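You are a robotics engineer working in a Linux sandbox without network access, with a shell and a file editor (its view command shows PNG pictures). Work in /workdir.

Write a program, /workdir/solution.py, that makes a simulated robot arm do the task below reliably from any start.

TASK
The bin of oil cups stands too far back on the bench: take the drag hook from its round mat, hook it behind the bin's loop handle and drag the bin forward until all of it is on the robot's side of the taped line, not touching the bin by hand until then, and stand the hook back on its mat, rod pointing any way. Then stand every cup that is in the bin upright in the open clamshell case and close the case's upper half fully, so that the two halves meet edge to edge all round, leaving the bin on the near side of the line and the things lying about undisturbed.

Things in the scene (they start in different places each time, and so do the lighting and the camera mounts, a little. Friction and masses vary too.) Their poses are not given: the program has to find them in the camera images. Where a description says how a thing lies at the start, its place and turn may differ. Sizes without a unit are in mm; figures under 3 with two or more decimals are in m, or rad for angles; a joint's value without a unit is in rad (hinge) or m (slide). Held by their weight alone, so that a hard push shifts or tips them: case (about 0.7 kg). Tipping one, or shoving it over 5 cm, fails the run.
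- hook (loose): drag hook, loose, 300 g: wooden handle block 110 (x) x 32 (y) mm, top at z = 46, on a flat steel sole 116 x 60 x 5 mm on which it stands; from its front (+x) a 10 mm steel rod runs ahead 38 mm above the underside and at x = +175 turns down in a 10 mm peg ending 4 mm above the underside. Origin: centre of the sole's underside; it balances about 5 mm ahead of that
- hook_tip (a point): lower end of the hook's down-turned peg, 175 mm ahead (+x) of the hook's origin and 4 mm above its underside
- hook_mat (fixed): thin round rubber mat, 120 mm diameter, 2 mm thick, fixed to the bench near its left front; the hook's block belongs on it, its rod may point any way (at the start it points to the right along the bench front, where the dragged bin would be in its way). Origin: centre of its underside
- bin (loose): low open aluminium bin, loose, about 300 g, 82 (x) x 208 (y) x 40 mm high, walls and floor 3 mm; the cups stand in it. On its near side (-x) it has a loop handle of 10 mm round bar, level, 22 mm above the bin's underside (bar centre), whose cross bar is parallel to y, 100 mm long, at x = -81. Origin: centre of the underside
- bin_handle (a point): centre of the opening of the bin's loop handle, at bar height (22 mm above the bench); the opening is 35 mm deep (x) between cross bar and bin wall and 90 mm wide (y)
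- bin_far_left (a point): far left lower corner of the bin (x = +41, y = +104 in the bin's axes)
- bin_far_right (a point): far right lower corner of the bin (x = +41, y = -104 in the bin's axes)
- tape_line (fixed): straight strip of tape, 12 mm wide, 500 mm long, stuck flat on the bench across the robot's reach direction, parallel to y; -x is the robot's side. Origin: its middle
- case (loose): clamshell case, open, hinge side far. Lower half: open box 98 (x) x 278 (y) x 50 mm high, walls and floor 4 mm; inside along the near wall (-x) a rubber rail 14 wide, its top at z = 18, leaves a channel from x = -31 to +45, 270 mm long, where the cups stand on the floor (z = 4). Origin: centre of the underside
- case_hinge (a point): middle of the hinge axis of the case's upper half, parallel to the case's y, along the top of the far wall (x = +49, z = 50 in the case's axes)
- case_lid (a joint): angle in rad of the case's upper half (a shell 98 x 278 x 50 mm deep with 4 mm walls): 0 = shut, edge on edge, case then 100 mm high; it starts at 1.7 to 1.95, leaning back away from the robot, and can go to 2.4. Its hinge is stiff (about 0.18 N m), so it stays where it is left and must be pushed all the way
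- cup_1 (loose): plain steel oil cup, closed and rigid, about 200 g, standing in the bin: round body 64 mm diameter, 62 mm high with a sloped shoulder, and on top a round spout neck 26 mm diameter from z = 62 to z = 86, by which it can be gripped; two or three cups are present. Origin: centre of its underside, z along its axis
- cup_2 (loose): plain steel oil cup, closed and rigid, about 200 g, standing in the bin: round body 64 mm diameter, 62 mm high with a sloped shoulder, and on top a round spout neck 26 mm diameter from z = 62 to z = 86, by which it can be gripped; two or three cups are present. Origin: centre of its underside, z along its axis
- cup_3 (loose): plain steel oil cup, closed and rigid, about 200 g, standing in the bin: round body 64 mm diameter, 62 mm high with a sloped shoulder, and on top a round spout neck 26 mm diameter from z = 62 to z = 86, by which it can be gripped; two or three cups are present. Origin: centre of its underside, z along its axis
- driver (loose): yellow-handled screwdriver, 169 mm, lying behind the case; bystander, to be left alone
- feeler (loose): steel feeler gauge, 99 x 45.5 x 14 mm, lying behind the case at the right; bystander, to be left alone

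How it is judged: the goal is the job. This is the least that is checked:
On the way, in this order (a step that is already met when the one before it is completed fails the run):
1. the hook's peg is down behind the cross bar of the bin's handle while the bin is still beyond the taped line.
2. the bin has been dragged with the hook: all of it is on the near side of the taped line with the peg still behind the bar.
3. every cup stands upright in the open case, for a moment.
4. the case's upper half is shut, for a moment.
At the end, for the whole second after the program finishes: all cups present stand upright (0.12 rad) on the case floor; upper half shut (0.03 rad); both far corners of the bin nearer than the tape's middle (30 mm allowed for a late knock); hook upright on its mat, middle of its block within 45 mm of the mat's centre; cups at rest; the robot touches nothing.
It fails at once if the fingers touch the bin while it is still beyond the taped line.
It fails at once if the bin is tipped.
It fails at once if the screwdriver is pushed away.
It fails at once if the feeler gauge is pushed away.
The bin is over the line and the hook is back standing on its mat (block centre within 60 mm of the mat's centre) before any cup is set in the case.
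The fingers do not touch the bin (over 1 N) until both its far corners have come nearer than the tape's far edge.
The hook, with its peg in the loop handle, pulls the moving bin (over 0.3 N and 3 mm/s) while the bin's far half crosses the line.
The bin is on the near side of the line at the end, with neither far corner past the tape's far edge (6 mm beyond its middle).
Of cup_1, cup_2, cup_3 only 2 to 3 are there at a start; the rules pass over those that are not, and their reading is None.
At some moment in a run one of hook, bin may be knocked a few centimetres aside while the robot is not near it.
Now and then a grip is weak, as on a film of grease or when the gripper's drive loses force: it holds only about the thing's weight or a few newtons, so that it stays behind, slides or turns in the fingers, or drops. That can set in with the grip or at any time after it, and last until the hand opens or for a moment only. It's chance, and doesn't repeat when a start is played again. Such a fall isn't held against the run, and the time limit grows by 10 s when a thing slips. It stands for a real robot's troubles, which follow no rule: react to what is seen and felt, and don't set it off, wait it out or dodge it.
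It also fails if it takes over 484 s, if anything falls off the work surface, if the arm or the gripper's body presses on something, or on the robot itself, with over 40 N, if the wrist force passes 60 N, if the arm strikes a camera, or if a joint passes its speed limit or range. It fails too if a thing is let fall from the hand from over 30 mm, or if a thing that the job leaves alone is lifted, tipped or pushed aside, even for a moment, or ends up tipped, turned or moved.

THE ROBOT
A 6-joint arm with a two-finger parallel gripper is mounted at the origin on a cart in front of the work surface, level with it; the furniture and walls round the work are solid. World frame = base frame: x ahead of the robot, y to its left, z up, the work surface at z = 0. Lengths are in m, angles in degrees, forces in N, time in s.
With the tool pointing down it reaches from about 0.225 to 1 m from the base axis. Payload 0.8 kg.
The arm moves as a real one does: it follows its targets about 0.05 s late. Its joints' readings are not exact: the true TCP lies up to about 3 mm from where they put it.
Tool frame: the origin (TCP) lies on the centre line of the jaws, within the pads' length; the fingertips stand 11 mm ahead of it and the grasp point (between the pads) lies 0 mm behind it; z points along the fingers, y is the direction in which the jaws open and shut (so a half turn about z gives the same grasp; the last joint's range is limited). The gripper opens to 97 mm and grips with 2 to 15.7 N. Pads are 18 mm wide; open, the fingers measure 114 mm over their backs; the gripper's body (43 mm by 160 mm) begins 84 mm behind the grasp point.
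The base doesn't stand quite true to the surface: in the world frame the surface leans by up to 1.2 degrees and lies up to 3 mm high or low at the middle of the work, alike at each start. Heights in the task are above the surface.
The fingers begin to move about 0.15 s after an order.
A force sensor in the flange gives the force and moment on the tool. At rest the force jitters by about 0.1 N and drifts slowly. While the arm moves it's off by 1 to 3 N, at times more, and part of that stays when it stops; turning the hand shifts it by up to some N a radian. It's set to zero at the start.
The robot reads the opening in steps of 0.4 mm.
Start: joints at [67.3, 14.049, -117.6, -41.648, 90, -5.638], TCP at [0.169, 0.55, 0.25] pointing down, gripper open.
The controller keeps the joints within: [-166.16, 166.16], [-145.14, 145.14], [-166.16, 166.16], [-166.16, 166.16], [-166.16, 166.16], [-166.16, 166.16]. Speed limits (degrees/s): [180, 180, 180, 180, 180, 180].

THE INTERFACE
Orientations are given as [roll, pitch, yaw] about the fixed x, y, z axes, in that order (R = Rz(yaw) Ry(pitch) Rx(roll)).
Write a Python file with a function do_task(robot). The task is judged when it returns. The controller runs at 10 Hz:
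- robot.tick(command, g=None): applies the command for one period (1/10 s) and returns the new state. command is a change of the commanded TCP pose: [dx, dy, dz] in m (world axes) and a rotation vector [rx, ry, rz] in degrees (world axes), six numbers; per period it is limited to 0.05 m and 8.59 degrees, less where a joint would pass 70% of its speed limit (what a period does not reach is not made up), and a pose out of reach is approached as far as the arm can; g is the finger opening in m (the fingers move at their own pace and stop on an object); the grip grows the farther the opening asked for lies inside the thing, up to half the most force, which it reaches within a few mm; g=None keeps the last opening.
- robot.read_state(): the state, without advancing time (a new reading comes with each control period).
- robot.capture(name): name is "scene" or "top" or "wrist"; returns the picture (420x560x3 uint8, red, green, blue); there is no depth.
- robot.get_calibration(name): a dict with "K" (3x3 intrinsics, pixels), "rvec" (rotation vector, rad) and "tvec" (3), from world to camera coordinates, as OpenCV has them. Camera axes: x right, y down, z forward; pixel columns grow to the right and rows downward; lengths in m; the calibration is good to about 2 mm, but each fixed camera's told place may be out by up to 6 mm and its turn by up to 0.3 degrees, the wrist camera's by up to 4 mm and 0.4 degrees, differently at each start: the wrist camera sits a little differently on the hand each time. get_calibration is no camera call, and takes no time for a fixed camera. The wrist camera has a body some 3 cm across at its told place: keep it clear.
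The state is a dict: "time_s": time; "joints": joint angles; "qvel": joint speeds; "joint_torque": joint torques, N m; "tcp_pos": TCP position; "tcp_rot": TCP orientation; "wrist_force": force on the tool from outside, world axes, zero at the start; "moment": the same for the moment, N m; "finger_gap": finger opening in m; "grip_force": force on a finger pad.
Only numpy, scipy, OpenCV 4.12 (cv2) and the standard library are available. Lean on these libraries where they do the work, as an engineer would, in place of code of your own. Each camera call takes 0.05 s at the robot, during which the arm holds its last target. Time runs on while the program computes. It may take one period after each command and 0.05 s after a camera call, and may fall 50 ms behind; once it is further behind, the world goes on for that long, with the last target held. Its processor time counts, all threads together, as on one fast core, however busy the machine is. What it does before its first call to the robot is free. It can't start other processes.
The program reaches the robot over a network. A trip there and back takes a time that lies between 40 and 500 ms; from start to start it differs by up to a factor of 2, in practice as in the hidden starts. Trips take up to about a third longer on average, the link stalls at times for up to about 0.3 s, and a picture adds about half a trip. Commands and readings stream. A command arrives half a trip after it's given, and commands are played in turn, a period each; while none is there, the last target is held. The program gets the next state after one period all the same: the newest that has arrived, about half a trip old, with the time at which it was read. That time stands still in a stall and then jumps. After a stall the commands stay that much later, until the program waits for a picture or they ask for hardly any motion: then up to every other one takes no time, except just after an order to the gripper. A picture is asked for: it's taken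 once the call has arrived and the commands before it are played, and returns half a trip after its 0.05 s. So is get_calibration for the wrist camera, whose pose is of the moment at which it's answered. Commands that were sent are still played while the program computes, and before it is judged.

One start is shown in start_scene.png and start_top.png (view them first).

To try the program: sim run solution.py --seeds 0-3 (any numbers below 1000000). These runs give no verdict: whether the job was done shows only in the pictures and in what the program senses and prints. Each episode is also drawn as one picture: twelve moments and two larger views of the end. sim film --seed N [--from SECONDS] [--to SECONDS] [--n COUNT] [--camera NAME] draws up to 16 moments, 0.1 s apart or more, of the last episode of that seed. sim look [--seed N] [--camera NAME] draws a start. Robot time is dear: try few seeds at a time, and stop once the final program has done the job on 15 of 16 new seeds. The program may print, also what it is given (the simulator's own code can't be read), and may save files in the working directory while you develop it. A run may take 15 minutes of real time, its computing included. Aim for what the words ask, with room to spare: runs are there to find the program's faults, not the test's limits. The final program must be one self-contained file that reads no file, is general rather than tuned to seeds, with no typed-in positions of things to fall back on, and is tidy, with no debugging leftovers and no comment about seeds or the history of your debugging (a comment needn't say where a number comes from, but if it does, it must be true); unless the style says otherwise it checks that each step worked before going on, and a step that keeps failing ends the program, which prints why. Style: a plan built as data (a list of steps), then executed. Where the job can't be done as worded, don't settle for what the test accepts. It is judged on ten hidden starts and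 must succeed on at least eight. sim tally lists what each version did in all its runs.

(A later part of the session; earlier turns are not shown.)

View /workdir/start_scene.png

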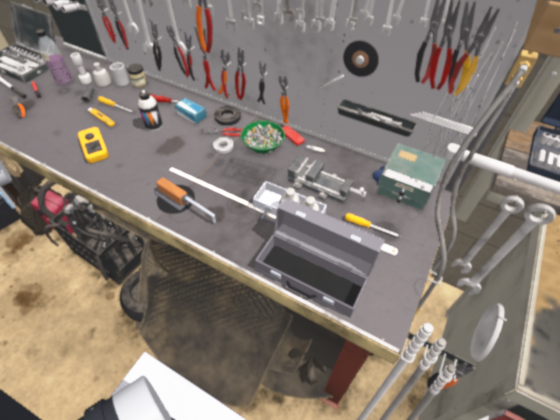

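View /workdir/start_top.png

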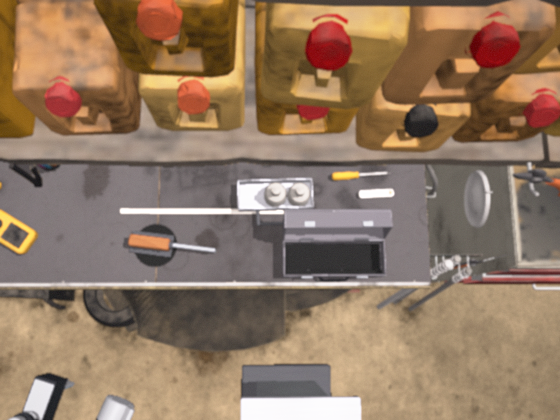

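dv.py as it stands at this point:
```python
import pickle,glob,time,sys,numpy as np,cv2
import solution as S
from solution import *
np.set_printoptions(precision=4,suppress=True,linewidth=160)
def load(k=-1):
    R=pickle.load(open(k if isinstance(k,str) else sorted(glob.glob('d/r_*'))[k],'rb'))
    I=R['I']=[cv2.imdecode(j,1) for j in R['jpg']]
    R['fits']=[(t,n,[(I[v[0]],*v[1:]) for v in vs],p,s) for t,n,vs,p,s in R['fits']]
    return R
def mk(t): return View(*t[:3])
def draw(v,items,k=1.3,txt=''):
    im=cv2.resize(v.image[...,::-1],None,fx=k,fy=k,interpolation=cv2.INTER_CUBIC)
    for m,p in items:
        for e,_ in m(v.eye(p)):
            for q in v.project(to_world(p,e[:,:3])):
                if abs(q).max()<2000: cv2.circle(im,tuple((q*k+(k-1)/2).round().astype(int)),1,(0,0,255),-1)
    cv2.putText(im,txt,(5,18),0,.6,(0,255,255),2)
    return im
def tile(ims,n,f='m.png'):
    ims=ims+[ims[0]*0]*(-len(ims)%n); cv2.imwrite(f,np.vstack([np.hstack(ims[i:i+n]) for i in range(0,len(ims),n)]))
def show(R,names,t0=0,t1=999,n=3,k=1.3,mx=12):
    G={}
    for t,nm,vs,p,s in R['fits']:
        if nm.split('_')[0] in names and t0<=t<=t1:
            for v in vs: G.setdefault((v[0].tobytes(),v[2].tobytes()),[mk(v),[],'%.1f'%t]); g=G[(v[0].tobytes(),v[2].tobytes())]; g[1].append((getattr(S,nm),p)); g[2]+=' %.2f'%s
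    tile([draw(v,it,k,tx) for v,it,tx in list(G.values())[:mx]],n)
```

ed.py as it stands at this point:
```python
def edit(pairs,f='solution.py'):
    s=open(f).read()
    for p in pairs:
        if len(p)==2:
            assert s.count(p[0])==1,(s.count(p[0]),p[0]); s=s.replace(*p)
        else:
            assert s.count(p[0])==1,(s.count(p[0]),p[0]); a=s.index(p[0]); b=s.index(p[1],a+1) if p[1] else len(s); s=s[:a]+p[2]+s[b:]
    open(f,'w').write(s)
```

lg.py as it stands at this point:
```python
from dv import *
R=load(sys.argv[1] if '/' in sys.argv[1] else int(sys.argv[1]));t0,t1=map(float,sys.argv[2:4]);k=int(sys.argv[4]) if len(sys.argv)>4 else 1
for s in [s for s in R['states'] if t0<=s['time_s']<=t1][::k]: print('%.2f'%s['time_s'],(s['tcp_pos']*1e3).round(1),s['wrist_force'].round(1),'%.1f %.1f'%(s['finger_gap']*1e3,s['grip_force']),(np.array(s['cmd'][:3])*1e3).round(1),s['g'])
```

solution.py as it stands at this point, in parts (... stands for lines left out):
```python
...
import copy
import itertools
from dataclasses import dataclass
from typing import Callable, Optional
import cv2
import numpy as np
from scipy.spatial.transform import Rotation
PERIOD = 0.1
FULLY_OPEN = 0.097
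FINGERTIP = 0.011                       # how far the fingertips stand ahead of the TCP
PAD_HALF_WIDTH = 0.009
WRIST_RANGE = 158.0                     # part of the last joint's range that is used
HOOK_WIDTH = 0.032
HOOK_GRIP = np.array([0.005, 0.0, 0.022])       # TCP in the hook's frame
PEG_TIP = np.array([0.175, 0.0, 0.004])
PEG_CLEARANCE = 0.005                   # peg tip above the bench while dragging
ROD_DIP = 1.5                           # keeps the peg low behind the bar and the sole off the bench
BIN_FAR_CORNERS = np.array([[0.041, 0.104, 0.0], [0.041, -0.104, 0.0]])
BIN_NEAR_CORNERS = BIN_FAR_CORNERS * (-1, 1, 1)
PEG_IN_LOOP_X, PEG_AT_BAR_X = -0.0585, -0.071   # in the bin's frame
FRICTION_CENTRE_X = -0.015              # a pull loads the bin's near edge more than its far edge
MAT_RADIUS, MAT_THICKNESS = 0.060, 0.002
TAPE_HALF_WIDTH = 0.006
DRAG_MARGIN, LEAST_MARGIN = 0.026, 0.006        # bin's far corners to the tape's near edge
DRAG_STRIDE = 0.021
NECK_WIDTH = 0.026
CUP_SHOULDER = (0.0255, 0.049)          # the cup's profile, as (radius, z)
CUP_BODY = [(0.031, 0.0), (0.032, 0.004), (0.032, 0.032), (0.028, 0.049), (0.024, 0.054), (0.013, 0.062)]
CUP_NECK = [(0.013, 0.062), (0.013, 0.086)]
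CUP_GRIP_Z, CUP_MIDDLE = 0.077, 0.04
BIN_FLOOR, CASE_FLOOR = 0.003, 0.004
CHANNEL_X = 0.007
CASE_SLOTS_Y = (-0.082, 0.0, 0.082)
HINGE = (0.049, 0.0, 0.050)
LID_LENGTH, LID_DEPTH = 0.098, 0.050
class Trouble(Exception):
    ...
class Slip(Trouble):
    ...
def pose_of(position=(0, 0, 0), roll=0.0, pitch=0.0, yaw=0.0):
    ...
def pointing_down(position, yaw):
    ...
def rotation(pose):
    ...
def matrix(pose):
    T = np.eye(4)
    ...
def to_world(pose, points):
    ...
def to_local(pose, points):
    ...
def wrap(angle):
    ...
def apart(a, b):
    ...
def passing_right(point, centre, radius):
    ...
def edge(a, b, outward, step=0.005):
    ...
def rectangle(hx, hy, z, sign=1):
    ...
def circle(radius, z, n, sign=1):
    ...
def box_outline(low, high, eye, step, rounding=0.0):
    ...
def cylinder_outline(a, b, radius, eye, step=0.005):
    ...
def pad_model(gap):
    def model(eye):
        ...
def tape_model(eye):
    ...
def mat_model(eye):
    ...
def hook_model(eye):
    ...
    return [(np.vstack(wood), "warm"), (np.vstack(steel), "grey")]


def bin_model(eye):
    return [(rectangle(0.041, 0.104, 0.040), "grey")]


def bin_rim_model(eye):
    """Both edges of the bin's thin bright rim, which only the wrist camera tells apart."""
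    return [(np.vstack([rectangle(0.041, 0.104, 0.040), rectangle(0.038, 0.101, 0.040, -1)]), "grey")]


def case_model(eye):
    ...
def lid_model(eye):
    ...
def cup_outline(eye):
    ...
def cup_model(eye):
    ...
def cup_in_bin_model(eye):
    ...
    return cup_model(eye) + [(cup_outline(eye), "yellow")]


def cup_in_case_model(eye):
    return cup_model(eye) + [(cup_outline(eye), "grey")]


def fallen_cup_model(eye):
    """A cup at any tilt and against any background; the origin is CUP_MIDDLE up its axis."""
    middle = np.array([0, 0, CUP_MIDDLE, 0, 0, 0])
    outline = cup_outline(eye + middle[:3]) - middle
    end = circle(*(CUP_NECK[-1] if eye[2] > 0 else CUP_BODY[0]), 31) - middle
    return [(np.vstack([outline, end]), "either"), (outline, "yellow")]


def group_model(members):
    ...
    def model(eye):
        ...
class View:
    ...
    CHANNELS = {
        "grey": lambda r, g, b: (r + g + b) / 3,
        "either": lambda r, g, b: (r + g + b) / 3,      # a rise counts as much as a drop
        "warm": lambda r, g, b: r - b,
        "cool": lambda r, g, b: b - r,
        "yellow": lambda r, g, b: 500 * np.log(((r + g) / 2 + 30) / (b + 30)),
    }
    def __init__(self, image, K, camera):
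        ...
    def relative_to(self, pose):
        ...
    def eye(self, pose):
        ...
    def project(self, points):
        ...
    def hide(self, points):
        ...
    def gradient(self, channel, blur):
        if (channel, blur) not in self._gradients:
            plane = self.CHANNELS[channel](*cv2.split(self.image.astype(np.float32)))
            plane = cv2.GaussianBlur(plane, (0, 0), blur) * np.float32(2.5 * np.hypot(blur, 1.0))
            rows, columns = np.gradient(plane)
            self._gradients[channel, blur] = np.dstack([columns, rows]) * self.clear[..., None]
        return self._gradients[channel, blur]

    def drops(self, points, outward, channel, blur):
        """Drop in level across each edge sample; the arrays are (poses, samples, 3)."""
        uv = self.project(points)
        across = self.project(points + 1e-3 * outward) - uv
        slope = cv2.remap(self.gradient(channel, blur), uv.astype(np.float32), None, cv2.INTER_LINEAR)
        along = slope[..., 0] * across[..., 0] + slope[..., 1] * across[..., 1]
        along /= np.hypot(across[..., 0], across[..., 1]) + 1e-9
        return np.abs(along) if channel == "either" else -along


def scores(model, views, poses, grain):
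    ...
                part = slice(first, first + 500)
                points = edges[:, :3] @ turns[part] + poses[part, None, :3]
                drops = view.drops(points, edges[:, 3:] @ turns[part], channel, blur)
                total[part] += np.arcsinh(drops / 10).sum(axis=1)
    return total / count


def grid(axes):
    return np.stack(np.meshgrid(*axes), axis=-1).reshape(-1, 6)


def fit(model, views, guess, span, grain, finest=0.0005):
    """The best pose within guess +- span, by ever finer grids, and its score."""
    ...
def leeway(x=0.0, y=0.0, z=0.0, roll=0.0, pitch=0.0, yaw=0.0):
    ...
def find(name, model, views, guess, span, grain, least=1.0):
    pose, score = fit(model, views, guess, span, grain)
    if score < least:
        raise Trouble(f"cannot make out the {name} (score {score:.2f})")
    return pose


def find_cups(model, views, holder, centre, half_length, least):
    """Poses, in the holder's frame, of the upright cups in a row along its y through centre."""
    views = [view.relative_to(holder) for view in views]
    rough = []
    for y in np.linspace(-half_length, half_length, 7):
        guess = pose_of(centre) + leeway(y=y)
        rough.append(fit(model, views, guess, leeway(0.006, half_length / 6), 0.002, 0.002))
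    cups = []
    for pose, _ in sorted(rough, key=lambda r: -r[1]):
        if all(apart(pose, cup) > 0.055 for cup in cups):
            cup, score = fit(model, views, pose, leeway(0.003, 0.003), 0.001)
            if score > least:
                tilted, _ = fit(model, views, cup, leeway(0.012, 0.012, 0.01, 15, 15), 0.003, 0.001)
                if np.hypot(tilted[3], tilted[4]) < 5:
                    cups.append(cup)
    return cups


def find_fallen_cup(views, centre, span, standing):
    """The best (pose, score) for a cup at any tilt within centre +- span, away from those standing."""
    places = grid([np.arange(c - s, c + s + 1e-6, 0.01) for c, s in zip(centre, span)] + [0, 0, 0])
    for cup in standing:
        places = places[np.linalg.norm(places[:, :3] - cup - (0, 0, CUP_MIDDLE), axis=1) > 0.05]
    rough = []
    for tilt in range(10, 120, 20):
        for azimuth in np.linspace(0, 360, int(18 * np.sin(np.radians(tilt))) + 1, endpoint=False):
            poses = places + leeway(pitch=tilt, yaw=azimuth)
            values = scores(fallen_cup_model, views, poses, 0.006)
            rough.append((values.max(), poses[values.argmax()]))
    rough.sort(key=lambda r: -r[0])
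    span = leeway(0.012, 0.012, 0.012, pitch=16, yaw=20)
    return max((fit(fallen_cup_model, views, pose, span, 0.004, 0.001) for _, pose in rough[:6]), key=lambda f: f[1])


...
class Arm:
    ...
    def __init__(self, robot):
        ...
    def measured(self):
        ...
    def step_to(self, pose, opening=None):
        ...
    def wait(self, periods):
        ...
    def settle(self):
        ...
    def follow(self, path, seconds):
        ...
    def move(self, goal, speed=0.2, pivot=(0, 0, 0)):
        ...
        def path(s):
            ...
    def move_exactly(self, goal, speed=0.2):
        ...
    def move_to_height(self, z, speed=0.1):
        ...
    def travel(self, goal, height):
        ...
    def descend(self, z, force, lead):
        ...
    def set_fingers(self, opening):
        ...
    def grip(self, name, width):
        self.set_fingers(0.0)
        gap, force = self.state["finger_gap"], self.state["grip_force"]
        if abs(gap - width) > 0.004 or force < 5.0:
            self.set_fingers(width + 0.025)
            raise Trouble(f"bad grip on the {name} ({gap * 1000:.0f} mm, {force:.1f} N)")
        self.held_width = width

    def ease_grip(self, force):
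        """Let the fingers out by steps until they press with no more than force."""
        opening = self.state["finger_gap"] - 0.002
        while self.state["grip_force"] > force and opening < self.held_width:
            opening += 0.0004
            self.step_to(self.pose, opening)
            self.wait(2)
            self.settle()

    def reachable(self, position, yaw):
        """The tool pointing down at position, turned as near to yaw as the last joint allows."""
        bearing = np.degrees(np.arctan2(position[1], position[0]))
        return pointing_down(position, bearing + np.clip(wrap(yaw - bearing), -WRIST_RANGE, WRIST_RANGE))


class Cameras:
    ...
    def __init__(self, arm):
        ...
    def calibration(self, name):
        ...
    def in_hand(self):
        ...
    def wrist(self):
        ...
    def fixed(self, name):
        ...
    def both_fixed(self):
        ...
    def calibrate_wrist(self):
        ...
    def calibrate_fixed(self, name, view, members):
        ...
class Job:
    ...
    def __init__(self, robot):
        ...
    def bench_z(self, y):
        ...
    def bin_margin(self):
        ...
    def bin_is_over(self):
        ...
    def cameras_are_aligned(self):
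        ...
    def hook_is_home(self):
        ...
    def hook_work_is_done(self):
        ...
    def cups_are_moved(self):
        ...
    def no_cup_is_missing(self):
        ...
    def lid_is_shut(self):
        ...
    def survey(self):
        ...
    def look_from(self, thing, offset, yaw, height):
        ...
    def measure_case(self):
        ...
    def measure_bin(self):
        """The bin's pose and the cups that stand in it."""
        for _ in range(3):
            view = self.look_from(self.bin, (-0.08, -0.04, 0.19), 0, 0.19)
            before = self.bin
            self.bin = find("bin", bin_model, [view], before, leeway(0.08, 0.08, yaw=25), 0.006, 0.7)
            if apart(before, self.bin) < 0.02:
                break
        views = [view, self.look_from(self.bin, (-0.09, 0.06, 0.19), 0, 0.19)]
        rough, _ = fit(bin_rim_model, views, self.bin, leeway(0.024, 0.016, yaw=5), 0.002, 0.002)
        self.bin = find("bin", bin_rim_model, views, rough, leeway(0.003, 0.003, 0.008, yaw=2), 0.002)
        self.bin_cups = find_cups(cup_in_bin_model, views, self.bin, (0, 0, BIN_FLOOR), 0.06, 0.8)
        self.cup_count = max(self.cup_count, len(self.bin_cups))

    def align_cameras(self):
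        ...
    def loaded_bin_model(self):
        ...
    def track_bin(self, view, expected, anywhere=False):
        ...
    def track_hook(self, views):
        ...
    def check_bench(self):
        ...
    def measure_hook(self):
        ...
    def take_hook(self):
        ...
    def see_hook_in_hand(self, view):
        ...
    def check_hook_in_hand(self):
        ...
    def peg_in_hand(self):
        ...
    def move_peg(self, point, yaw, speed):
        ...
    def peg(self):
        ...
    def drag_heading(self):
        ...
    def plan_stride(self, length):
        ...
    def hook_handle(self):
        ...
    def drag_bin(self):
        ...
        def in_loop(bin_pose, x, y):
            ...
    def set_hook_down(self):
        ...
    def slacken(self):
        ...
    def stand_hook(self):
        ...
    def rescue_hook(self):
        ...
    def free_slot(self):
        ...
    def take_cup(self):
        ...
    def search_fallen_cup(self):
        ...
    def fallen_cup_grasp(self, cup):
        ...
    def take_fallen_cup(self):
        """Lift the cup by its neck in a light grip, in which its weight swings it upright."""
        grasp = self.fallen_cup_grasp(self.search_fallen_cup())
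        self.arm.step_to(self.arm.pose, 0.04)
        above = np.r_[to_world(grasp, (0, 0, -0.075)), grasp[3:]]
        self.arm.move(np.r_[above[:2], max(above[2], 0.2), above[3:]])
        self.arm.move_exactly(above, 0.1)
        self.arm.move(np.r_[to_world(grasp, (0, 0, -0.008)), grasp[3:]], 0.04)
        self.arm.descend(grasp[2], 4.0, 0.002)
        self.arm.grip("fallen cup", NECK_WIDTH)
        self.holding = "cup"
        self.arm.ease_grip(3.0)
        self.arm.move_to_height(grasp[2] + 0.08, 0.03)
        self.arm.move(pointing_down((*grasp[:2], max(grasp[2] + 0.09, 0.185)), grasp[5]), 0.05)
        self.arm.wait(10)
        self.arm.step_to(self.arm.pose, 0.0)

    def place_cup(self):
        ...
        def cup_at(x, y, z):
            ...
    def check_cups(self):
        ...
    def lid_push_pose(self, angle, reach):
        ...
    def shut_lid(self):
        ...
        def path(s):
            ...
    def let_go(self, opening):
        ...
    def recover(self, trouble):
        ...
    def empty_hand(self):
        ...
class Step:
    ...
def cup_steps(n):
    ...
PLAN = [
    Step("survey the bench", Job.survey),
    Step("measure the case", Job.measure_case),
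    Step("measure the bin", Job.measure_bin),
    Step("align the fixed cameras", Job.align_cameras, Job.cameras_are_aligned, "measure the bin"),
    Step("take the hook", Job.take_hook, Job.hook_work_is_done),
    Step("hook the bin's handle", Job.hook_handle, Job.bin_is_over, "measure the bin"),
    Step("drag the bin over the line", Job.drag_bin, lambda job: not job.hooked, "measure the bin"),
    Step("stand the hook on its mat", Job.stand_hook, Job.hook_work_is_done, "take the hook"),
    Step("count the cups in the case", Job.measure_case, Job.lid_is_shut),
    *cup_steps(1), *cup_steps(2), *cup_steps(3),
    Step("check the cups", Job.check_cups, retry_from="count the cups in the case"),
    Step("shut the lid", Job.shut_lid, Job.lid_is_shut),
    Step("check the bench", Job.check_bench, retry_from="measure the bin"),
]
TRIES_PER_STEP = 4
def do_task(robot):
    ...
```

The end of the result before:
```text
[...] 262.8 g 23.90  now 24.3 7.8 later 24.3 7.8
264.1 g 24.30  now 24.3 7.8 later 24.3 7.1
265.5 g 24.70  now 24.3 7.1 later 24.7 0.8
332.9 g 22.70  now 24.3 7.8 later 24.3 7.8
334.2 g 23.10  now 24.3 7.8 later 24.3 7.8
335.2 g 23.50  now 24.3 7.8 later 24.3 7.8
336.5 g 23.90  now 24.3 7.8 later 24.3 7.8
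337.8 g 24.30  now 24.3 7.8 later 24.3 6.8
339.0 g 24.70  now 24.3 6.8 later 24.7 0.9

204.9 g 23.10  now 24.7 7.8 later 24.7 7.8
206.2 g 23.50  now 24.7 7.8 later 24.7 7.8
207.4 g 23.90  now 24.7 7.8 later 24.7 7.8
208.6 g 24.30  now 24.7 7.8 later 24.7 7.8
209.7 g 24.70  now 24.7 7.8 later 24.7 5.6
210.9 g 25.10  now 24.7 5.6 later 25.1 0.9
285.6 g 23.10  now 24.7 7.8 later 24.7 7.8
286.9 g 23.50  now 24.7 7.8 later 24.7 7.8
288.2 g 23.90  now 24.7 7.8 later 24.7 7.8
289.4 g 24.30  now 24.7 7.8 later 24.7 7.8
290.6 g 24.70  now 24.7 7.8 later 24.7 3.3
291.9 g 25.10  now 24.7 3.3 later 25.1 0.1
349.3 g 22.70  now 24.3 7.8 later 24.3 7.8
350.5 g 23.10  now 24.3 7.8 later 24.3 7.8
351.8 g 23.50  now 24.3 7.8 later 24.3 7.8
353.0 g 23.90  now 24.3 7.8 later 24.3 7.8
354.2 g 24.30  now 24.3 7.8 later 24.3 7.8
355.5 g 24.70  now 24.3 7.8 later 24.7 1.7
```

```bash
cd /workdir && sed -n 1,127p o.txt | cut -c1-130 | grep -v stride | head -90; cat > t14.py <<'E'
from dv import *
import cProfile,pstats
R=load('d/r_1799220269675.pkl');F=R['fits']
i=[i for i,f in enumerate(F) if f[1]=='bin_rim_model'][1]
V=[mk(v) for v in F[i][2]]
cProfile.run("print(find_cups(cup_in_bin_model,V,F[i][3],(0,0,BIN_FLOOR),0.06,0.8))",'/tmp/p')
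pstats.Stats('/tmp/p').sort_stats('cumtime').print_stats(14)
E
python3 t14.py
```

```text
seed 1: ran (375.47 s, 119.51 s of it while the program computed)
  peaks (forces smoothed over 0.04 s; joint_speed as a share of its limit): {'wrist_N': 12.59, 'joint_speed': 0.51}
  printed:
       0.0 s  survey the bench
            pad_model [-0.0025 -0.002  -0.0015  0.      0.      0.    ] 2.62 (0.1s)
            mat_model [0.561 0.396 0.    0.    0.    0.   ] 1.31 (0.1s)
            bin_model [0.6695 0.141  0.     0.     0.     1.9387] 1.68 (0.6s)
            case_model [ 0.5985 -0.149   0.      0.      0.      6.093 ] 1.40 (1.6s)
            hook_model [  0.568    0.393    0.       0.       0.     -95.6233] 2.35 (1.1s)
            tape_model [0.6522 0.457  0.     0.     0.     0.    ] 1.24 (0.1s)
            tape_model [0.451 0.396 0.    0.    0.    0.   ] 2.35 (0.0s)
       0.0 s  measure the case
            case_model [ 0.6025 -0.147   0.      0.      0.      6.093 ] 1.62 (0.9s)
            case_model [ 0.6025 -0.1475 -0.0055  0.      0.      6.2776] 2.01 (0.3s)
            cup_in_case_model [ 0.001 -0.102  0.004  0.     0.     0.   ] 0.10 (0.0s)
            cup_in_case_model [ 0.003 -0.07   0.004  0.     0.     0.   ] 0.06 (0.0s)
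            cup_in_case_model [ 0.001 -0.02   0.004  0.     0.     0.   ] 0.01 (0.0s)
            cup_in_case_model [ 0.001 -0.01   0.004  0.     0.     0.   ] 0.03 (0.0s)
            cup_in_case_model [0.001 0.015 0.004 0.    0.    0.   ] -0.03 (0.0s)
            cup_in_case_model [0.001 0.075 0.004 0.    0.    0.   ] 0.01 (0.0s)
            cup_in_case_model [0.001 0.075 0.004 0.    0.    0.   ] 0.01 (0.0s)
            cup_in_case_model [ 0.     -0.1025  0.004   0.      0.      0.    ] 0.11 (0.0s)
            cup_in_case_model [ 0.    -0.071  0.004  0.     0.     0.   ] 0.10 (0.0s)
            cup_in_case_model [-0.002  -0.0085  0.004   0.      0.      0.    ] 0.09 (0.0s)
            cup_in_case_model [-0.002 -0.02   0.004  0.     0.     0.   ] 0.11 (0.0s)
            cup_in_case_model [-0.002   0.0725  0.004   0.      0.      0.    ] 0.06 (0.0s)
            cup_in_case_model [-0.002   0.0725  0.004   0.      0.      0.    ] 0.06 (0.0s)
            cup_in_case_model [-0.002  0.012  0.004  0.     0.     0.   ] 0.05 (0.0s)
      12.9 s  measure the bin
            bin_model [0.6736 0.1433 0.     0.     0.     2.484 ] 2.86 (0.1s)
            bin_rim_model [0.6736 0.1433 0.     0.     0.     2.484 ] 2.43 (0.3s)
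            bin_rim_model [ 0.6736  0.1438 -0.0015  0.      0.      2.484 ] 2.82 (0.1s)
            cup_in_bin_model [-0.002 -0.068  0.003  0.     0.     0.   ] 1.62 (0.0s)
            cup_in_bin_model [ 0.006 -0.036  0.003  0.     0.     0.   ] 0.25 (0.0s)
            cup_in_bin_model [ 0.006 -0.01   0.003  0.     0.     0.   ] 0.26 (0.0s)
            cup_in_bin_model [0.002 0.    0.003 0.    0.    0.   ] 1.51 (0.0s)
            cup_in_bin_model [0.006 0.03  0.003 0.    0.    0.   ] 0.25 (0.0s)
            cup_in_bin_model [0.006 0.032 0.003 0.    0.    0.   ] 0.29 (0.0s)
            cup_in_bin_model [0.004 0.066 0.003 0.    0.    0.   ] 1.66 (0.0s)
            cup_in_bin_model [0.004 0.066 0.003 0.    0.    0.   ] 1.53 (0.0s)
            cup_in_bin_model [0.004  0.066  0.0053 0.4941 0.     0.    ] 1.55 (7.3s)
            cup_in_bin_model [-0.002 -0.067  0.003  0.     0.     0.   ] 1.52 (0.0s)
            cup_in_bin_model [-0.002 -0.067  0.003  0.     0.     0.   ] 1.52 (8.2s)
            cup_in_bin_model [ 0.002  -0.0005  0.003   0.      0.      0.    ] 1.44 (0.0s)
            cup_in_bin_model [0.0013 0.0003 0.0068 0.9881 0.4941 0.    ] 1.57 (7.0s)
      20.4 s  align the fixed cameras
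            group_model [-0.0055  0.006   0.      0.      0.      0.    ] 2.00 (0.1s)
            group_model [ 0.0005 -0.0015  0.      0.      0.      0.    ] 1.72 (0.1s)
            tape_model [0.6532 0.477  0.0028 0.     0.     0.    ] 1.55 (0.0s)
            mat_model [0.563  0.3925 0.002  0.     0.     0.    ] 1.64 (0.0s)
      20.4 s  take the hook
            hook_model [  0.5695   0.39     0.002    0.       0.     -95.7854] 2.70 (0.1s)
            hook_model [  0.5705   0.389    0.002    0.       0.     -96.2706] 2.57 (0.1s)
            hook_model [  0.568    0.3905   0.002    0.       0.     -95.461 ] 2.69 (0.9s)
            mat_model [0.5615 0.3945 0.002  0.     0.     0.    ] 1.38 (0.0s)
            hook_model [ -0.0045   0.       0.024  180.       0.       0.    ] 2.26 (0.1s)
            hook_model [ -0.0045   0.       0.0245 180.       0.      -0.1621] 2.27 (0.1s)
      50.1 s  hook the bin's handle
            hook_model [ -0.0045   0.       0.024  180.       0.       0.1621] 2.16 (0.1s)
            bin_model [ 0.6736  0.1358 -0.0015  0.      0.      2.484 ] 2.17 (0.1s)
            group_model [ 0.6746  0.1428 -0.0015  0.      0.      2.2446] 2.16 (0.4s)
            group_model [ 0.6746  0.1428 -0.0015  0.      0.      2.2446] 2.16 (0.3s)
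            group_model [ 0.0005 -0.001   0.      0.      0.      0.    ] 2.16 (0.0s)
            hook_model [ -0.005    0.       0.0255 180.       0.      -0.1621] 2.20 (0.1s)
      57.5 s  drag the bin over the line
            hook_model [ -0.0045   0.       0.0255 180.       0.      -0.1621] 2.16 (0.1s)
            group_model [ 0.6576  0.1444 -0.0015  0.      0.      1.1799] 2.09 (0.4s)
            hook_model [ -0.0045   0.       0.026  180.       0.      -0.1621] 2.13 (0.1s)
            group_model [ 0.6411  0.1442 -0.0015  0.      0.      0.7998] 2.10 (0.4s)
            hook_model [ -0.004    0.       0.026  180.       0.      -0.1621] 2.09 (0.1s)
            group_model [ 0.6247  0.1446 -0.0015  0.      0.      0.3799] 2.08 (0.4s)
            hook_model [ -0.003   0.      0.025 180.      0.     -0.   ] 2.05 (0.1s)
            group_model [ 0.6092  0.1451 -0.0015  0.      0.      0.1805] 2.12 (0.4s)
            hook_model [ -0.003   0.      0.025 180.      0.     -0.   ] 2.10 (0.1s)
            group_model [ 0.5917  0.1456 -0.0015  0.      0.      0.3251] 1.85 (0.3s)
            hook_model [ -0.003   0.      0.025 180.      0.     -0.   ] 2.14 (0.1s)
            group_model [ 0.5827  0.1455 -0.0015  0.      0.     -0.028 ] 2.20 (0.4s)
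      71.0 s  stand the hook on its mat
            descend goal 0.0260 at 0.0270 contact False F [-7.8 -0.8  0.9]
      84.8 s  count the cups in the case
            case_model [ 0.6025 -0.1475 -0.0055  0.      0.      6.2776] 1.99 (0.7s)
            case_model [ 0.6025 -0.1475 -0.006   0.      0.      6.2776] 1.99 (0.2s)
            cup_in_case_model [ 0.003 -0.102  0.004  0.     0.     0.   ] 0.09 (0.0s)
            cup_in_case_model [ 0.001 -0.07   0.004  0.     0.     0.   ] 0.12 (0.0s)
            cup_in_case_model [ 0.001 -0.015  0.004  0.     0.     0.   ] 0.07 (0.0s)
            cup_in_case_model [ 0.001 -0.01   0.004  0.     0.     0.   ] 0.08 (0.0s)
            cup_in_case_model [0.001 0.015 0.004 0.    0.    0.   ] 0.01 (0.0s)
            cup_in_case_model [0.001 0.074 0.004 0.    0.    0.   ] 0.03 (0.0s)
            cup_in_case_model [0.001 0.075 0.004 0.    0.    0.   ] 0.02 (0.0s)
            cup_in_case_model [ 0.    -0.07   0.004  0.     0.     0.   ] 0.11 (0.0s)
[array([0.004, 0.066, 0.003, 0.   , 0.   , 0.   ]), array([-0.002, -0.067,  0.003,  0.   ,  0.   ,  0.   ]), array([ 0.002 , -0.0005,  0.003 ,  0.    ,  0.    ,  0.    ])]
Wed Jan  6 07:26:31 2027    /tmp/p

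         183970 function calls (183944 primitive calls) in 23.166 seconds

   Ordered by: cumulative time
   List reduced from 263 to 14 due to restriction <14>

   ncalls  tottime  percall  cumtime  percall filename:lineno(function)
        1    0.000    0.000   23.166   23.166 {built-in method builtins.exec}
        1    0.000    0.000   23.166   23.166 <string>:1(<module>)
        1    0.000    0.000   23.165   23.165 /workdir/solution.py:358(find_cups)
       13    0.008    0.001   23.162    1.782 /workdir/solution.py:326(fit)
       42    6.018    0.143   23.050    0.549 /workdir/solution.py:304(scores)
     5220    4.721    0.001   15.620    0.003 /workdir/solution.py:294(drops)
    10440    8.699    0.001    8.699    0.001 /workdir/solution.py:277(project)
     5220    1.888    0.000    1.888    0.000 {remap}
      141    0.939    0.007    0.943    0.007 /workdir/solution.py:66(rotation)
     6193    0.240    0.000    0.240    0.000 {method 'reduce' of 'numpy.ufunc' objects}
     5220    0.027    0.000    0.240    0.000 {method 'sum' of 'numpy.ndarray' objects}
       97    0.001    0.000    0.226    0.002 /workdir/solution.py:225(cup_in_bin_model)
     6690    0.220    0.000    0.220    0.000 {method 'astype' of 'numpy.ndarray' objects}
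```

```bash
cd /workdir && cp solution.py v_prev.py && python3 - <<'E'
from ed import edit
edit([
('    def drops(self, points, outward, channel, blur):','def grid(axes):','''    def drops(self, edges, frames, channel, blur):
        """Drop in level across each edge sample (columns) for each of the frames (rows), which
        are 3 x 4 pose matrices."""
        lens = self.K @ self.camera[:3, :3].T
        to_pixels = lens @ frames
        to_pixels[..., 3] -= lens @ self.camera[:3, 3]
        to_pixels, edges = to_pixels.transpose(1, 0, 2).astype(np.float32), edges.T.astype(np.float32)
        u, v, depth = to_pixels[..., :3] @ edges[:3] + to_pixels[..., 3:]
        du, dv, deeper = to_pixels[..., :3] @ edges[3:]
        depth = np.maximum(depth, 1e-3)
        u, v = u / depth, v / depth
        du, dv = du - u * deeper, dv - v * deeper
        slope = cv2.remap(self.gradient(channel, blur), u, v, cv2.INTER_LINEAR)
        along = (slope[..., 0] * du + slope[..., 1] * dv) / np.sqrt(du * du + dv * dv + 1e-9)
        return np.abs(along) if channel == "either" else -along


def scores(model, views, poses, grain):
    """How well the model's edges lie on the pictures' at each pose; grain is the detail, in m."""
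    frames = np.dstack([rotation(poses).as_matrix(), poses[:, :3]])
    total, count = np.zeros(len(poses)), 0
    for view in views:
        eye = view.eye(poses.mean(axis=0))
        blur = max(1, round(0.8 * grain * view.K[0, 0] / np.linalg.norm(eye)))
        for edges, channel in model(eye):
            edges = edges[::max(1, int(grain / 0.002))]
            count += len(edges)
            for first in range(0, len(poses), 250):
                part = slice(first, first + 250)
                total[part] += np.arcsinh(view.drops(edges, frames[part], channel, blur) / 10).sum(axis=1)
    return total / count


'''),
])
E
python3 t14.py | head -16
```

```text
[array([0.004, 0.066, 0.003, 0.   , 0.   , 0.   ]), array([-0.002, -0.067,  0.003,  0.   ,  0.   ,  0.   ]), array([ 0.002 , -0.0005,  0.003 ,  0.    ,  0.    ,  0.    ])]
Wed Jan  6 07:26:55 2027    /tmp/p

         229942 function calls (229916 primitive calls) in 6.295 seconds

   Ordered by: cumulative time
   List reduced from 262 to 14 due to restriction <14>

   ncalls  tottime  percall  cumtime  percall filename:lineno(function)
        1    0.000    0.000    6.295    6.295 {built-in method builtins.exec}
        1    0.000    0.000    6.294    6.294 <string>:1(<module>)
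        1    0.000    0.000    6.294    6.294 /workdir/solution.py:363(find_cups)
       13    0.008    0.001    6.292    0.484 /workdir/solution.py:331(fit)
       42    0.429    0.010    6.197    0.148 /workdir/solution.py:311(scores)
    10272    2.505    0.000    4.297    0.000 /workdir/solution.py:294(drops)
    10272    1.661    0.000    1.661    0.000 {remap}
```

```bash
cd /workdir && cat > t15.py <<'E'
from dv import *
def cands(model,views,holder,centre,hl,least,sx):
    views=[v.relative_to(holder) for v in views]; rough=[]
    for y in np.linspace(-hl,hl,7):
        rough.append(fit(model,views,pose_of(centre)+leeway(y=y),leeway(sx,hl/6),.002,.002))
    cups=[];out=[]
    for pose,_ in sorted(rough,key=lambda r:-r[1]):
        if all(apart(pose,c)>.055 for c in cups):
            cup,s=fit(model,views,pose,leeway(.003,.003),.001)
            if s>.5:
                t=time.time()
                m=group_model([(model,pose_of((0,0,-.06)))])
                q,s2=fit(m,views,cup+leeway(z=.06),leeway(.006,.006,.006,12,12),.004,.001)
                out.append('[x%.0f y%.0f s%.2f | %.2f tilt %.0f dz%.0f %.1fs]'%(cup[0]*1e3,cup[1]*1e3,s,s2,np.hypot(q[3],q[4]),(q[2]-cup[2]-.06)*1e3,time.time()-t)); cups.append(cup)
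    return ' '.join(out)
for fn in sorted(glob.glob('d/r_*'))[-8:]:
    R=load(fn);F=R['fits'];print(fn)
    for i,(t,n,vs,p,s) in enumerate(F[:-1]):
        if t<100: continue
        if n=='case_model' and F[i+1][1].startswith('cup'): print('  %.0f case'%t,cands(cup_in_case_model,[mk(v) for v in vs],p,(CHANNEL_X,0,CASE_FLOOR),.09,1.2,.006))
        if n=='bin_rim_model' and F[i+1][1].startswith('cup'): print('  %.0f bin '%t,cands(cup_in_bin_model,[mk(v) for v in vs],p,(0,0,BIN_FLOOR),.06,.8,.006))
E
python3 t15.py; python3 lg.py d/r_1799220269675.pkl 200 228 6
```

```text
d/r_1799217967102.pkl
d/r_1799217968282.pkl
d/r_1799217980873.pkl
d/r_1799218019228.pkl
  124 bin  [x4 y66 s1.21 | 1.22 tilt 1 dz1 0.1s] [x-2 y-0 s1.23 | 1.27 tilt 0 dz2 0.1s]
d/r_1799220144644.pkl
  106 bin  [x-2 y66 s1.75 | 1.77 tilt 1 dz0 0.1s] [x4 y-66 s1.74 | 1.76 tilt 0 dz-1 0.0s] [x0 y-0 s1.78 | 1.79 tilt 0 dz1 0.1s]
  138 case [x8 y56 s2.00 | 1.83 tilt 11 dz4 0.1s]
  154 bin  [x-2 y66 s1.75 | 1.77 tilt 1 dz1 0.1s] [x0 y-0 s1.79 | 1.80 tilt 0 dz1 0.1s]
  191 case [x7 y-84 s2.53 | 2.57 tilt 0 dz3 0.1s] [x7 y56 s2.07 | 2.16 tilt 1 dz6 0.1s]
  210 bin  [x-2 y66 s1.76 | 1.79 tilt 1 dz1 0.1s]
  243 case [x7 y56 s2.12 | 1.81 tilt 11 dz2 0.1s] [x7 y-84 s2.34 | 2.34 tilt 0 dz0 0.1s] [x8 y-16 s2.12 | 2.14 tilt 0 dz3 0.1s]
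d/r_1799220260145.pkl
  101 case 
  110 bin  [x4 y-68 s1.58 | 1.64 tilt 1 dz-1 0.1s] [x2 y65 s1.57 | 1.60 tilt 1 dz1 0.1s] [x0 y-1 s1.63 | 1.69 tilt 1 dz2 0.1s]
  144 case 
  154 bin  [x2 y65 s1.54 | 1.56 tilt 1 dz0 0.1s] [x1 y-1 s1.59 | 1.62 tilt 1 dz2 0.1s]
  213 case 
  223 bin  [x2 y65 s1.53 | 1.56 tilt 1 dz0 0.1s] [x0 y-1 s1.64 | 1.67 tilt 1 dz1 0.1s]
  281 case 
  292 bin  [x2 y65 s1.54 | 1.57 tilt 1 dz1 0.1s] [x1 y-1 s1.62 | 1.64 tilt 1 dz1 0.1s]
d/r_1799220269675.pkl
  103 bin  [x4 y66 s1.48 | 1.48 tilt 0 dz0 0.1s] [x-2 y-67 s1.43 | 1.44 tilt 1 dz-1 0.0s] [x2 y-0 s1.42 | 1.48 tilt 1 dz3 0.1s]
  134 case [x12 y94 s1.59 | 1.73 tilt 3 dz6 0.1s]
  147 bin  [x4 y66 s1.47 | 1.48 tilt 1 dz1 0.1s] [x2 y-0 s1.44 | 1.51 tilt 1 dz3 0.1s]
  235 case [x12 y92 s1.74 | 1.79 tilt 1 dz4 0.1s]
  251 bin  [x4 y66 s1.46 | 1.47 tilt 1 dz1 0.1s] [x2 y-0 s1.44 | 1.51 tilt 1 dz3 0.1s]
  289 case [x7 y-82 s2.57 | 2.63 tilt 0 dz5 0.1s] [x12 y94 s1.65 | 1.77 tilt 1 dz6 0.1s]
  308 bin  [x4 y66 s1.53 | 1.54 tilt 0 dz1 0.1s]
  339 case [x7 y-82 s2.43 | 2.49 tilt 1 dz5 0.1s] [x7 y-1 s2.02 | 2.13 tilt 1 dz4 0.1s] [x12 y94 s1.61 | 1.74 tilt 3 dz6 0.1s]
d/r_1799220301854.pkl
  104 bin  [x3 y-1 s1.62 | 1.68 tilt 1 dz2 0.1s] [x-4 y64 s1.57 | 1.63 tilt 2 dz1 0.1s]
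  132 case 
  142 bin  [x-4 y64 s1.63 | 1.69 tilt 2 dz1 0.1s]
  227 case 
  236 bin  [x-3 y64 s1.62 | 1.67 tilt 1 dz1 0.1s]
  308 case 
  317 bin  [x-3 y64 s1.63 | 1.68 tilt 1 dz1 0.1s]
203.71 [510.2   3.7 200.6] [-5.5  0.4  0.3] 96.4 0.0 [0. 0. 0.] 0.04
204.37 [510.2   3.7 200.6] [-5.8  0.3  0.6] 91.7 0.0 [ 5.5 -3.4 -0. ] None
204.93 [528.1  -6.  199.2] [-3.3 -0.   0.9] 40.0 0.0 [ 7.1 -4.4 -0. ] None
205.48 [564.3 -28.2 199.1] [-1.2  0.   0.1] 40.0 0.0 [ 2.8 -1.7 -0. ] None
206.14 [598.1 -48.7 198.8] [0.6 1.  0.1] 40.0 0.0 [ 0.   0.  -9.9] None
207.28 [603.4 -53.9 154.9] [1.6 1.6 0.2] 40.0 0.0 [0. 0. 0.] None
207.86 [603.4 -53.9 154.9] [1.3 1.4 0.2] 40.0 0.0 [ 0.   0.  -3.7] None
208.47 [603.3 -53.8 142.7] [2.3 1.8 0.8] 40.0 0.0 [ 0.   0.  -5.5] None
209.07 [603.2 -53.8 113. ] [ 0.8  1.1 -0. ] 40.0 0.0 [ 0.   0.  -2.2] None
210.13 [603.3 -53.8  89. ] [1.3 1.4 0.7] 40.0 0.0 [ 0.   0.  -0.5] None
210.81 [603.5 -53.9  88.8] [1.6 1.5 0.8] 40.0 0.0 [ 0.   0.  -0.1] None
211.36 [602.9 -53.8  86.7] [1.1 1.5 0.2] 40.0 0.0 [ 0.   0.  -0.2] None
211.98 [603.2 -53.9  84.6] [1.3 1.3 0.3] 40.0 0.0 [ 0.   0.  -0.4] None
212.59 [603.4 -53.9  82.8] [1.4 1.1 0.3] 40.0 0.0 [ 0.   0.  -0.5] None
213.22 [603.1 -53.9  81.2] [1.6 1.  0.1] 40.0 0.0 [0. 0. 0.] None
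214.28 [602.9 -53.9  80.7] [2.3 1.2 0. ] 24.7 7.8 [0. 0. 0.] None
214.83 [603.  -53.9  80.7] [2.3 1.2 0.1] 24.7 7.8 [0. 0. 0.] None
215.99 [602.9 -53.8  80.7] [ 2.3  1.1 -0. ] 24.7 7.8 [0. 0. 0.] None
217.12 [603.  -53.9  80.7] [2.1 0.9 0. ] 24.7 7.8 [0. 0. 0.] None
218.12 [602.9 -53.8  80.7] [2.3 1.2 0.1] 24.7 7.8 [0. 0. 0.] None
219.30 [602.9 -53.9  80.7] [2.2 1.1 0.3] 24.7 7.8 [0. 0. 0.] None
220.42 [602.9 -53.8  80.7] [2.  1.1 0.1] 24.7 3.3 [0. 0. 0.] None
221.58 [602.9 -53.8  80.7] [2.  1.4 0.4] 25.1 0.0 [0.  0.  1.2] None
222.19 [602.3 -53.7  80.5] [2.5 1.4 0.5] 25.1 0.3 [0.  0.  3.4] None
222.80 [602.7 -53.8  99.4] [ 1.2  1.7 -0.2] 25.1 0.0 [0.  0.  4.3] None
223.43 [603.2 -53.9 123.8] [ 1.9  1.8 -0.4] 25.1 0.0 [0.  0.  3.4] None
223.98 [603.3 -53.9 146.1] [ 1.2  1.4 -0.3] 25.1 0.0 [0.  0.  1.2] None
224.53 [603.3 -53.9 159.2] [ 1.1  1.4 -0.2] 25.1 0.0 [0.  0.  5.5] None
225.17 [603.3 -53.9 173.7] [ 1.5  1.4 -0.4] 25.1 0.0 [0. 0. 0.] None
225.81 [603.4 -53.9 186.2] [ 1.4  1.4 -0.1] 25.1 0.0 [0. 0. 0.] None
226.43 [603.4 -53.9 186.2] [1.3 1.5 0. ] 25.1 0.0 [-2.5 -0.3  0. ] None
227.03 [602.2 -53.8 186.1] [ 1.6  2.3 -0.5] 0.4 0.0 [0.  0.  7.1] None
```

```bash
cd /workdir && python3 lg.py d/r_1799220269675.pkl 219.5 222.6 1; python3 - <<'E'
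from ed import edit
edit([
('''            if score > least:
                tilted, _ = fit(model, views, cup, leeway(0.012, 0.012, 0.01, 15, 15), 0.003, 0.001)
                if np.hypot(tilted[3], tilted[4]) < 5:
                    cups.append(cup)
    return cups
''','''            if score > least and not is_tilted(model, views, cup, score):
                cups.append(cup)
    return cups
'''),
('def find_cups(model','''def is_tilted(model, views, cup, upright_score):
    """Whether a cup fits the pictures better when it is turned about its shoulder."""
    pivot = leeway(z=CUP_NECK[0][1])
    span = leeway(0.006, 0.006, 0.006, 14, 14)
    pose, score = fit(group_model([(model, -pivot)]), views, cup + pivot, span, 0.003, 0.001)
    return np.hypot(pose[3], pose[4]) > 6 and score > upright_score + 0.1


def find_cups(model'''),
('    def ease_grip','    def reachable','''    def ease_grip(self, force):
        """Let the fingers out by small steps until they press with no more than force."""
        for opening in self.state["finger_gap"] + np.arange(-0.0002, 0.0012, 0.0001):
            self.step_to(self.pose, opening)
            self.wait(2)
            self.settle()
            if self.state["grip_force"] <= force:
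                return

'''),
('self.arm.ease_grip(3.0)','self.arm.ease_grip(4.5)'),
])
E
cat > t16.py <<'E'
from dv import *
import cProfile,pstats
R=load('d/r_1799220301854.pkl');F=R['fits']
i=[i for i,f in enumerate(F) if f[1]=='fallen_cup_model'][0]
V=[mk(v) for v in F[i][2]]; print([f[3:] for f in F[i:i+6]])
cProfile.run("print(find_fallen_cup(V,F[i][3][:3]*(1,1,0)+(0,0,.05),(.07,.05,.025),[]))",'/tmp/p')
pstats.Stats('/tmp/p').sort_stats('cumtime').print_stats(10)
E
python3 t16.py
```

```text
219.54 [603.  -53.8  80.7] [2.2 1.2 0.1] 24.7 7.8 [0. 0. 0.] None
220.14 [602.9 -53.9  80.7] [2.3 1.1 0.2] 24.7 3.3 [0. 0. 0.] None
220.24 [602.9 -53.8  80.7] [2.3 1.5 0.3] 24.7 3.3 [0. 0. 0.] 0.025096000000000007
220.35 [602.9 -53.9  80.7] [2.3 1.2 0.1] 24.7 3.3 [0. 0. 0.] None
220.42 [602.9 -53.8  80.7] [2.  1.1 0.1] 24.7 3.3 [0. 0. 0.] None
220.52 [602.9 -53.9  80.7] [2.5 1.3 0. ] 24.7 3.3 [0. 0. 0.] None
220.65 [602.9 -53.9  80.7] [2.1 1.4 0. ] 24.7 3.3 [0. 0. 0.] None
221.32 [602.9 -53.8  80.7] [1.6 1.4 0.5] 25.1 0.0 [0. 0. 0.] None
221.42 [602.9 -53.8  80.7] [1.6 1.5 0.4] 25.1 0.0 [0.  0.  0.2] None
221.50 [602.9 -53.8  80.7] [1.8 1.4 0.6] 25.1 0.0 [0.  0.  0.7] None
221.58 [602.9 -53.8  80.7] [2.  1.4 0.4] 25.1 0.0 [0.  0.  1.2] None
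221.72 [602.9 -53.8  80.7] [1.7 1.4 0.6] 25.1 0.0 [0.  0.  1.6] None
221.83 [602.9 -53.8  80.7] [1.7 1.2 0.6] 25.1 0.0 [0. 0. 2.] None
221.93 [602.9 -53.8  80.7] [1.8 1.5 0.6] 25.1 0.0 [0.  0.  2.4] None
222.03 [602.9 -53.8  80.7] [1.9 1.5 0.5] 25.1 0.0 [0.  0.  2.8] None
222.12 [602.7 -53.8  80.6] [2.1 1.3 0.8] 25.1 0.4 [0.  0.  3.1] None
222.19 [602.3 -53.7  80.5] [2.5 1.4 0.5] 25.1 0.3 [0.  0.  3.4] None
222.28 [601.9 -53.7  82.2] [ 1.8  1.2 -0.3] 25.1 0.2 [0.  0.  3.7] None
222.37 [601.9 -53.6  84.7] [ 2.   1.8 -0.4] 25.1 0.2 [0.  0.  3.9] None
222.53 [601.6 -53.6  89.7] [ 2.2  1.1 -0.5] 25.1 0.2 [0.  0.  4.1] None
[(array([  0.4649,  -0.0718,   0.0268,   0.    , 100.1928, 250.5402]), np.float64(0.8216942964457354)), (array([  0.4649,  -0.0718,   0.0268,   0.    ,  99.8103, 250.7211]), np.float64(0.822307473255915)), (array([  0.4709,  -0.0798,   0.0488,   0.    ,  92.2647, 251.9775]), np.float64(0.723938429478015)), (array([  0.4639,  -0.0608,   0.0268,   0.    ,  74.    , 102.3623]), np.float64(0.7652594990337688)), (array([  0.4739,  -0.0668,   0.0288,   0.    ,  86.    , 266.2366]), np.float64(0.9041017813430371)), (array([  0.4669,  -0.0778,   0.0118,   0.    ,  35.1323, 289.6507]), np.float64(0.8225178567422726))]
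(array([  0.4259,  -0.0518,   0.013 ,   0.    , 108.8675, 287.4106]), np.float64(0.8872593495640819))
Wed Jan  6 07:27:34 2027    /tmp/p

         613155 function calls (612568 primitive calls) in 3.748 seconds

   Ordered by: cumulative time
   List reduced from 247 to 10 due to restriction <10>

   ncalls  tottime  percall  cumtime  percall filename:lineno(function)
        1    0.000    0.000    3.748    3.748 {built-in method builtins.exec}
        1    0.000    0.000    3.748    3.748 <string>:1(<module>)
        1    0.003    0.003    3.748    3.748 /workdir/solution.py:387(find_fallen_cup)
      143    0.188    0.001    3.691    0.026 /workdir/solution.py:311(scores)
 1297/724    0.001    0.000    2.312    0.003 {built-in method builtins.max}
        7    0.000    0.000    2.311    0.330 /workdir/solution.py:400(<genexpr>)
        6    0.006    0.001    2.311    0.385 /workdir/solution.py:331(fit)
     7158    1.111    0.000    2.148    0.000 /workdir/solution.py:294(drops)
     7158    0.854    0.000    0.854    0.000 {remap}
      435    0.007    0.000    0.797    0.002 /workdir/solution.py:234(fallen_cup_model)
```

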